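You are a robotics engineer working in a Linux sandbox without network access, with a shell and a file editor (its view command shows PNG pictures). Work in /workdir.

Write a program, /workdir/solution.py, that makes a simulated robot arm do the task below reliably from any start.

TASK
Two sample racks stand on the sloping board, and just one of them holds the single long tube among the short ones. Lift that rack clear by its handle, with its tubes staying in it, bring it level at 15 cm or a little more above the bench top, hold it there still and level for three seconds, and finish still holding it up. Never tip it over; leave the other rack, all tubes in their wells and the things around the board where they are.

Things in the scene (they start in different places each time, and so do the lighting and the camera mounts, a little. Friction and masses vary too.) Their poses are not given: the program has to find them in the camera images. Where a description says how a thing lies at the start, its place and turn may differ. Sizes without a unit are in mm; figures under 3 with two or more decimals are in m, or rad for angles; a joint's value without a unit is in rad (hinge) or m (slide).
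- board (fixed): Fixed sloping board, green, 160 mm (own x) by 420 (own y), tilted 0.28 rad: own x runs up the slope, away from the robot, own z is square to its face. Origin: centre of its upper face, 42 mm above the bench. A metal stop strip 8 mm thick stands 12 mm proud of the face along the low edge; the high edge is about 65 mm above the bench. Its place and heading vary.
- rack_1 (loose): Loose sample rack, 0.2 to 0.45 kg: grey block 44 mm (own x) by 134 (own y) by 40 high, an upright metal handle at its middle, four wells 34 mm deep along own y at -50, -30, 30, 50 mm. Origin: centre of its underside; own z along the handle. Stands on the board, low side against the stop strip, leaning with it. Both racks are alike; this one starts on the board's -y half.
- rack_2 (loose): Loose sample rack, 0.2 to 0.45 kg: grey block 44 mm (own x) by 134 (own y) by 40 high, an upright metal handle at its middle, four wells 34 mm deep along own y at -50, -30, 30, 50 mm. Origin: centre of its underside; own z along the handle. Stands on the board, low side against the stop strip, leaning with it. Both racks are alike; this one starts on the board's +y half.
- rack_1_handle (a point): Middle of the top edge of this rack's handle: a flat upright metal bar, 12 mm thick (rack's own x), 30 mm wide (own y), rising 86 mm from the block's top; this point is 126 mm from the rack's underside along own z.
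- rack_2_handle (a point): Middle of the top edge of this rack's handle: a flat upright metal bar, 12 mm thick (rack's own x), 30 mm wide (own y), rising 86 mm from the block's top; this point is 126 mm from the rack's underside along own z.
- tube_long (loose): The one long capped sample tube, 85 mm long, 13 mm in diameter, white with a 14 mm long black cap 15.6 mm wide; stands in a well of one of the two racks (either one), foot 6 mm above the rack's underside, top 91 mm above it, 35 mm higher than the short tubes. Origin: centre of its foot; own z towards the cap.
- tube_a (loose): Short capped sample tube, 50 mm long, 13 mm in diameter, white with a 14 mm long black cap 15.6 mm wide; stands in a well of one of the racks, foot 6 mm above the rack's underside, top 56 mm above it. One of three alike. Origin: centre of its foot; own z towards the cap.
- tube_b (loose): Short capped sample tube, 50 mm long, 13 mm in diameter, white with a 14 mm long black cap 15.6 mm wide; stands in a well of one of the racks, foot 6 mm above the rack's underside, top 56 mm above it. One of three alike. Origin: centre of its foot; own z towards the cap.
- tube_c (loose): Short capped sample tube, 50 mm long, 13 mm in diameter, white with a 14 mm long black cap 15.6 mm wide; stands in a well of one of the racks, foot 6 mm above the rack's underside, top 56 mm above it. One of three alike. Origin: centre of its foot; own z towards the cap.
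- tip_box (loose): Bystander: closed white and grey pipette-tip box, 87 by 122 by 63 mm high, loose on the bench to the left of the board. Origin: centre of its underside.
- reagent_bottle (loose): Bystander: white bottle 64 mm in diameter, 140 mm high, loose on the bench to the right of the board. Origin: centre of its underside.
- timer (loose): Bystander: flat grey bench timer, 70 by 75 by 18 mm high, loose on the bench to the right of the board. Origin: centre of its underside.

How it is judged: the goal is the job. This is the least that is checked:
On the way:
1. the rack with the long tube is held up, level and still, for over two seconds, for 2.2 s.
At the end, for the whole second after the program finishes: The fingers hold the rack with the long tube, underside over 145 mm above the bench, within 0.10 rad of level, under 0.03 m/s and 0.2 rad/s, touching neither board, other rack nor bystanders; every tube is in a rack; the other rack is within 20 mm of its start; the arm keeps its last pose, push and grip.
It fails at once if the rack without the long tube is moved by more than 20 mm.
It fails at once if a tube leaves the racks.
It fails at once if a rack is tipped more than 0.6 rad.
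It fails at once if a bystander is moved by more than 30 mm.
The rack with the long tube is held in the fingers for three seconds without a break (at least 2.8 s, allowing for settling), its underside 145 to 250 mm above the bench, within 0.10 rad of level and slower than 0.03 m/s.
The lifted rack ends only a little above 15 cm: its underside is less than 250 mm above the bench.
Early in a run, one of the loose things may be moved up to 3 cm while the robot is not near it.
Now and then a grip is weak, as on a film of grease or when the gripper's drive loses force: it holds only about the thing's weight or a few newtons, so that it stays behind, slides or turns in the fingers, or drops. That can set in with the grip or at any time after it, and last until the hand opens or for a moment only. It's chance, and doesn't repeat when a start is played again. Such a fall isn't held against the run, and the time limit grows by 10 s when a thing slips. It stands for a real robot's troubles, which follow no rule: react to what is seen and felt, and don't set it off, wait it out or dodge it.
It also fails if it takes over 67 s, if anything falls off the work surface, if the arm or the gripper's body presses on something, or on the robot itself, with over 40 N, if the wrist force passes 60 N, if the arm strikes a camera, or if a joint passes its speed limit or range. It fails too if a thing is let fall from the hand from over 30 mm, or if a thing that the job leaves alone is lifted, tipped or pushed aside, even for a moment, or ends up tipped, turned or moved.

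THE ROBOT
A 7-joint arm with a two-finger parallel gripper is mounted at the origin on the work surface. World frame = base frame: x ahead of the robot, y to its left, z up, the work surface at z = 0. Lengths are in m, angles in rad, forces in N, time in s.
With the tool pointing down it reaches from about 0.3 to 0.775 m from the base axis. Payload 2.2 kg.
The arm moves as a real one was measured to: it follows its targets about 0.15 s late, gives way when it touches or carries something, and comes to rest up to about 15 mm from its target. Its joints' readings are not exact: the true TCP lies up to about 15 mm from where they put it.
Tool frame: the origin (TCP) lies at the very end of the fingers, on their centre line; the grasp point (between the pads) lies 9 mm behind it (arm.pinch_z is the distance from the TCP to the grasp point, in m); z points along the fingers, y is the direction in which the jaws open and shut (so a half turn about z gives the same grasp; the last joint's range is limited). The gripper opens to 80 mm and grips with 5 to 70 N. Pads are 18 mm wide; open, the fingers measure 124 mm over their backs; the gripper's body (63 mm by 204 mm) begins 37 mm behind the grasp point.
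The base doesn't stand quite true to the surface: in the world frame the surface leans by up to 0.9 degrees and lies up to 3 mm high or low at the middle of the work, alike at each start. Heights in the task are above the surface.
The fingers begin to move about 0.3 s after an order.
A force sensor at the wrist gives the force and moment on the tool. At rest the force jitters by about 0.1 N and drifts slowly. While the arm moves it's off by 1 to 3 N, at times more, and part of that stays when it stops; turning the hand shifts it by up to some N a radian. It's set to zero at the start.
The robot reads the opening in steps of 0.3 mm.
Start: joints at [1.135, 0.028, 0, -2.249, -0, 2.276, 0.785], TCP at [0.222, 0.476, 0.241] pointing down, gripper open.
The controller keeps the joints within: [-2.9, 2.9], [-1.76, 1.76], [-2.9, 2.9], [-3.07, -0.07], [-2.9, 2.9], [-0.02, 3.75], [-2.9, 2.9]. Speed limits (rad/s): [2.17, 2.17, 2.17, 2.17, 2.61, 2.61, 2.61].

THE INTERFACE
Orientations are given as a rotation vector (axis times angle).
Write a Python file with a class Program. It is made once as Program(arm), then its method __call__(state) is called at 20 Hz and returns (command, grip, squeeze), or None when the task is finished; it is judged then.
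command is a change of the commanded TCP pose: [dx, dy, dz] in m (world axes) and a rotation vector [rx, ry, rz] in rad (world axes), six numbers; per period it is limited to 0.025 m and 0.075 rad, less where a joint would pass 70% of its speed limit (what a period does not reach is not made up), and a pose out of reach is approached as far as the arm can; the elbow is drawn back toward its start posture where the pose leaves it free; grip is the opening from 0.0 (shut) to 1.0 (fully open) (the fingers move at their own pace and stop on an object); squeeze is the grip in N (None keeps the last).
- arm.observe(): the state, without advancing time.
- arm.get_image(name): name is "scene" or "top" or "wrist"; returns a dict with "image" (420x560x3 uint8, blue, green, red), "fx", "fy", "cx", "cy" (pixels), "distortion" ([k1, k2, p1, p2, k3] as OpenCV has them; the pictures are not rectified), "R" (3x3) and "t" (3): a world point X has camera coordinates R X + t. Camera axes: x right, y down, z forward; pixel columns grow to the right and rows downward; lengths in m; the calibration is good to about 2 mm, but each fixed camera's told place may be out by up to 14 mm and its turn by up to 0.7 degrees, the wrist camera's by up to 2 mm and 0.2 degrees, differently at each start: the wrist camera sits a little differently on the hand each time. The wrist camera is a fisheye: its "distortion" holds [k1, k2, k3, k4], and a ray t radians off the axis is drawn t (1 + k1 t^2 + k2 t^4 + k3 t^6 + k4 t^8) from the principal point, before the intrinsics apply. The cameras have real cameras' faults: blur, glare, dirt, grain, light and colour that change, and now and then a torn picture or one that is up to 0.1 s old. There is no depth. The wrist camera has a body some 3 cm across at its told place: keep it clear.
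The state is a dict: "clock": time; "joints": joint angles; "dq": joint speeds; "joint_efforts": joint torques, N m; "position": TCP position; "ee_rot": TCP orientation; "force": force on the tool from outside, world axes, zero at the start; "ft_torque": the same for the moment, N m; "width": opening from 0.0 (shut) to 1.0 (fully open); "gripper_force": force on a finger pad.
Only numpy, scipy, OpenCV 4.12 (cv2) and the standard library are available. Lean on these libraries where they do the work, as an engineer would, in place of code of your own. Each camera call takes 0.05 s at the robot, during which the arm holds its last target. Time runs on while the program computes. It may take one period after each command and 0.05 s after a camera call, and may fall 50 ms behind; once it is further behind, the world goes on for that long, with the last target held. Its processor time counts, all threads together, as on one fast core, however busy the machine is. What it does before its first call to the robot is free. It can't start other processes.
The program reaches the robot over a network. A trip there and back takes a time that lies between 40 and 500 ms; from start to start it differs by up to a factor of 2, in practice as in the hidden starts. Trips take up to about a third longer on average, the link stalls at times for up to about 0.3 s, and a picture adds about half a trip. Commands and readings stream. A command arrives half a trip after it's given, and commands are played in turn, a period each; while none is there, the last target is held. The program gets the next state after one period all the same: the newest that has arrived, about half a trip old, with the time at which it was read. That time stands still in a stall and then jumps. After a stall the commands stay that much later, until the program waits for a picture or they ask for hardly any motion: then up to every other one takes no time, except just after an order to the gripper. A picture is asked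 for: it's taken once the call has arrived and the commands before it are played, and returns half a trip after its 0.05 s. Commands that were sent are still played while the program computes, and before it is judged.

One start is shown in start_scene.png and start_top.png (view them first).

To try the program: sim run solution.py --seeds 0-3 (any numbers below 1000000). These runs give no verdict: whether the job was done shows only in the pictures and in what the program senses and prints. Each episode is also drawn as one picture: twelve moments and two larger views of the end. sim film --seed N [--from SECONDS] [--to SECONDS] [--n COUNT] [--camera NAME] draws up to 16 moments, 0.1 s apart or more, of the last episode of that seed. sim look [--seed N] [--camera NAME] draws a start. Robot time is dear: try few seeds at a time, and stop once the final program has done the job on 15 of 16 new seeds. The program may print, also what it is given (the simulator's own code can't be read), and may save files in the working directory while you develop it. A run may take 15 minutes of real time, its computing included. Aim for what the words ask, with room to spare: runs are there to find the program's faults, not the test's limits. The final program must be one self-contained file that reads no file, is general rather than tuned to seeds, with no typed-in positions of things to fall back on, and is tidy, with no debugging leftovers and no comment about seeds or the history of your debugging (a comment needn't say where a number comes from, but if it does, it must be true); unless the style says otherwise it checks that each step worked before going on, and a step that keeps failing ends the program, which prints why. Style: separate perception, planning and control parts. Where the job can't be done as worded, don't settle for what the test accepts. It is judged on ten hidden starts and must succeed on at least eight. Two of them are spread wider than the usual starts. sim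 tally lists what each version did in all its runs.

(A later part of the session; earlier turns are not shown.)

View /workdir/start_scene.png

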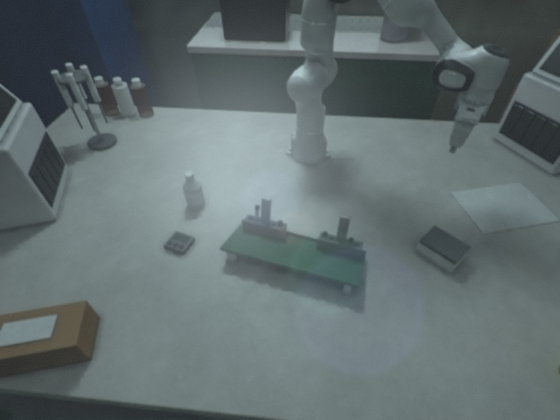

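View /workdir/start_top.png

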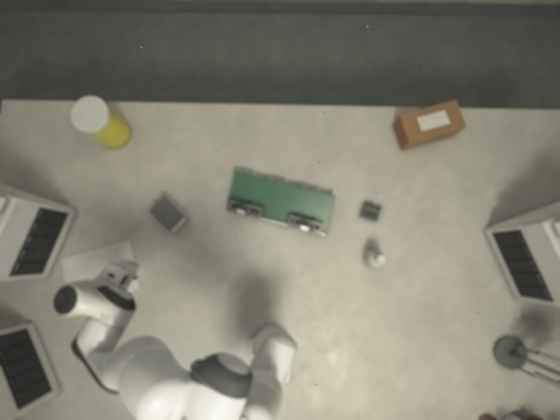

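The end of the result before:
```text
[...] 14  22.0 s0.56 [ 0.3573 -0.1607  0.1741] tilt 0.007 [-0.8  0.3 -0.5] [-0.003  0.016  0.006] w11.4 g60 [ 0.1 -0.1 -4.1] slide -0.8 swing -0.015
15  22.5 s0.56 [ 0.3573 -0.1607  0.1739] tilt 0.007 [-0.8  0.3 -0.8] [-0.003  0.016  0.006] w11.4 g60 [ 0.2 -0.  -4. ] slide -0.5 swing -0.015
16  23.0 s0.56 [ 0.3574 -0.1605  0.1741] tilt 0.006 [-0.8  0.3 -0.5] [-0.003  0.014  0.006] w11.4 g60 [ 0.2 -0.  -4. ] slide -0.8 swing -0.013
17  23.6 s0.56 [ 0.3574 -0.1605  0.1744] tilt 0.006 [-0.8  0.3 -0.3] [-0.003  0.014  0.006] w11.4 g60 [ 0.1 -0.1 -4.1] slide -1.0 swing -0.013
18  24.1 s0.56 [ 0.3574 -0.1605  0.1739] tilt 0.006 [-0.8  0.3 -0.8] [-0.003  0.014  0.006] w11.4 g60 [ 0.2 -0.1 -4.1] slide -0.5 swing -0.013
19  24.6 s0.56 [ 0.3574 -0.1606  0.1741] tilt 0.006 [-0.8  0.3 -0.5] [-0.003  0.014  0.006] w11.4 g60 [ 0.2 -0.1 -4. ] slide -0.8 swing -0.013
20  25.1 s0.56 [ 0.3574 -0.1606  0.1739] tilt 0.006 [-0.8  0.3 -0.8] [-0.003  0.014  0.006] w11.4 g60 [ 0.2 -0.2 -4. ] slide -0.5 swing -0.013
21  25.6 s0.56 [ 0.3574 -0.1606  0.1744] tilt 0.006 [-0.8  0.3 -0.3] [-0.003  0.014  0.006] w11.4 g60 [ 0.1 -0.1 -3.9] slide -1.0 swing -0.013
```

View /workdir/pics/r_1799219446500.png

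View /workdir/pics/r_1799219440578.png

View /workdir/pics/film_14_26.png

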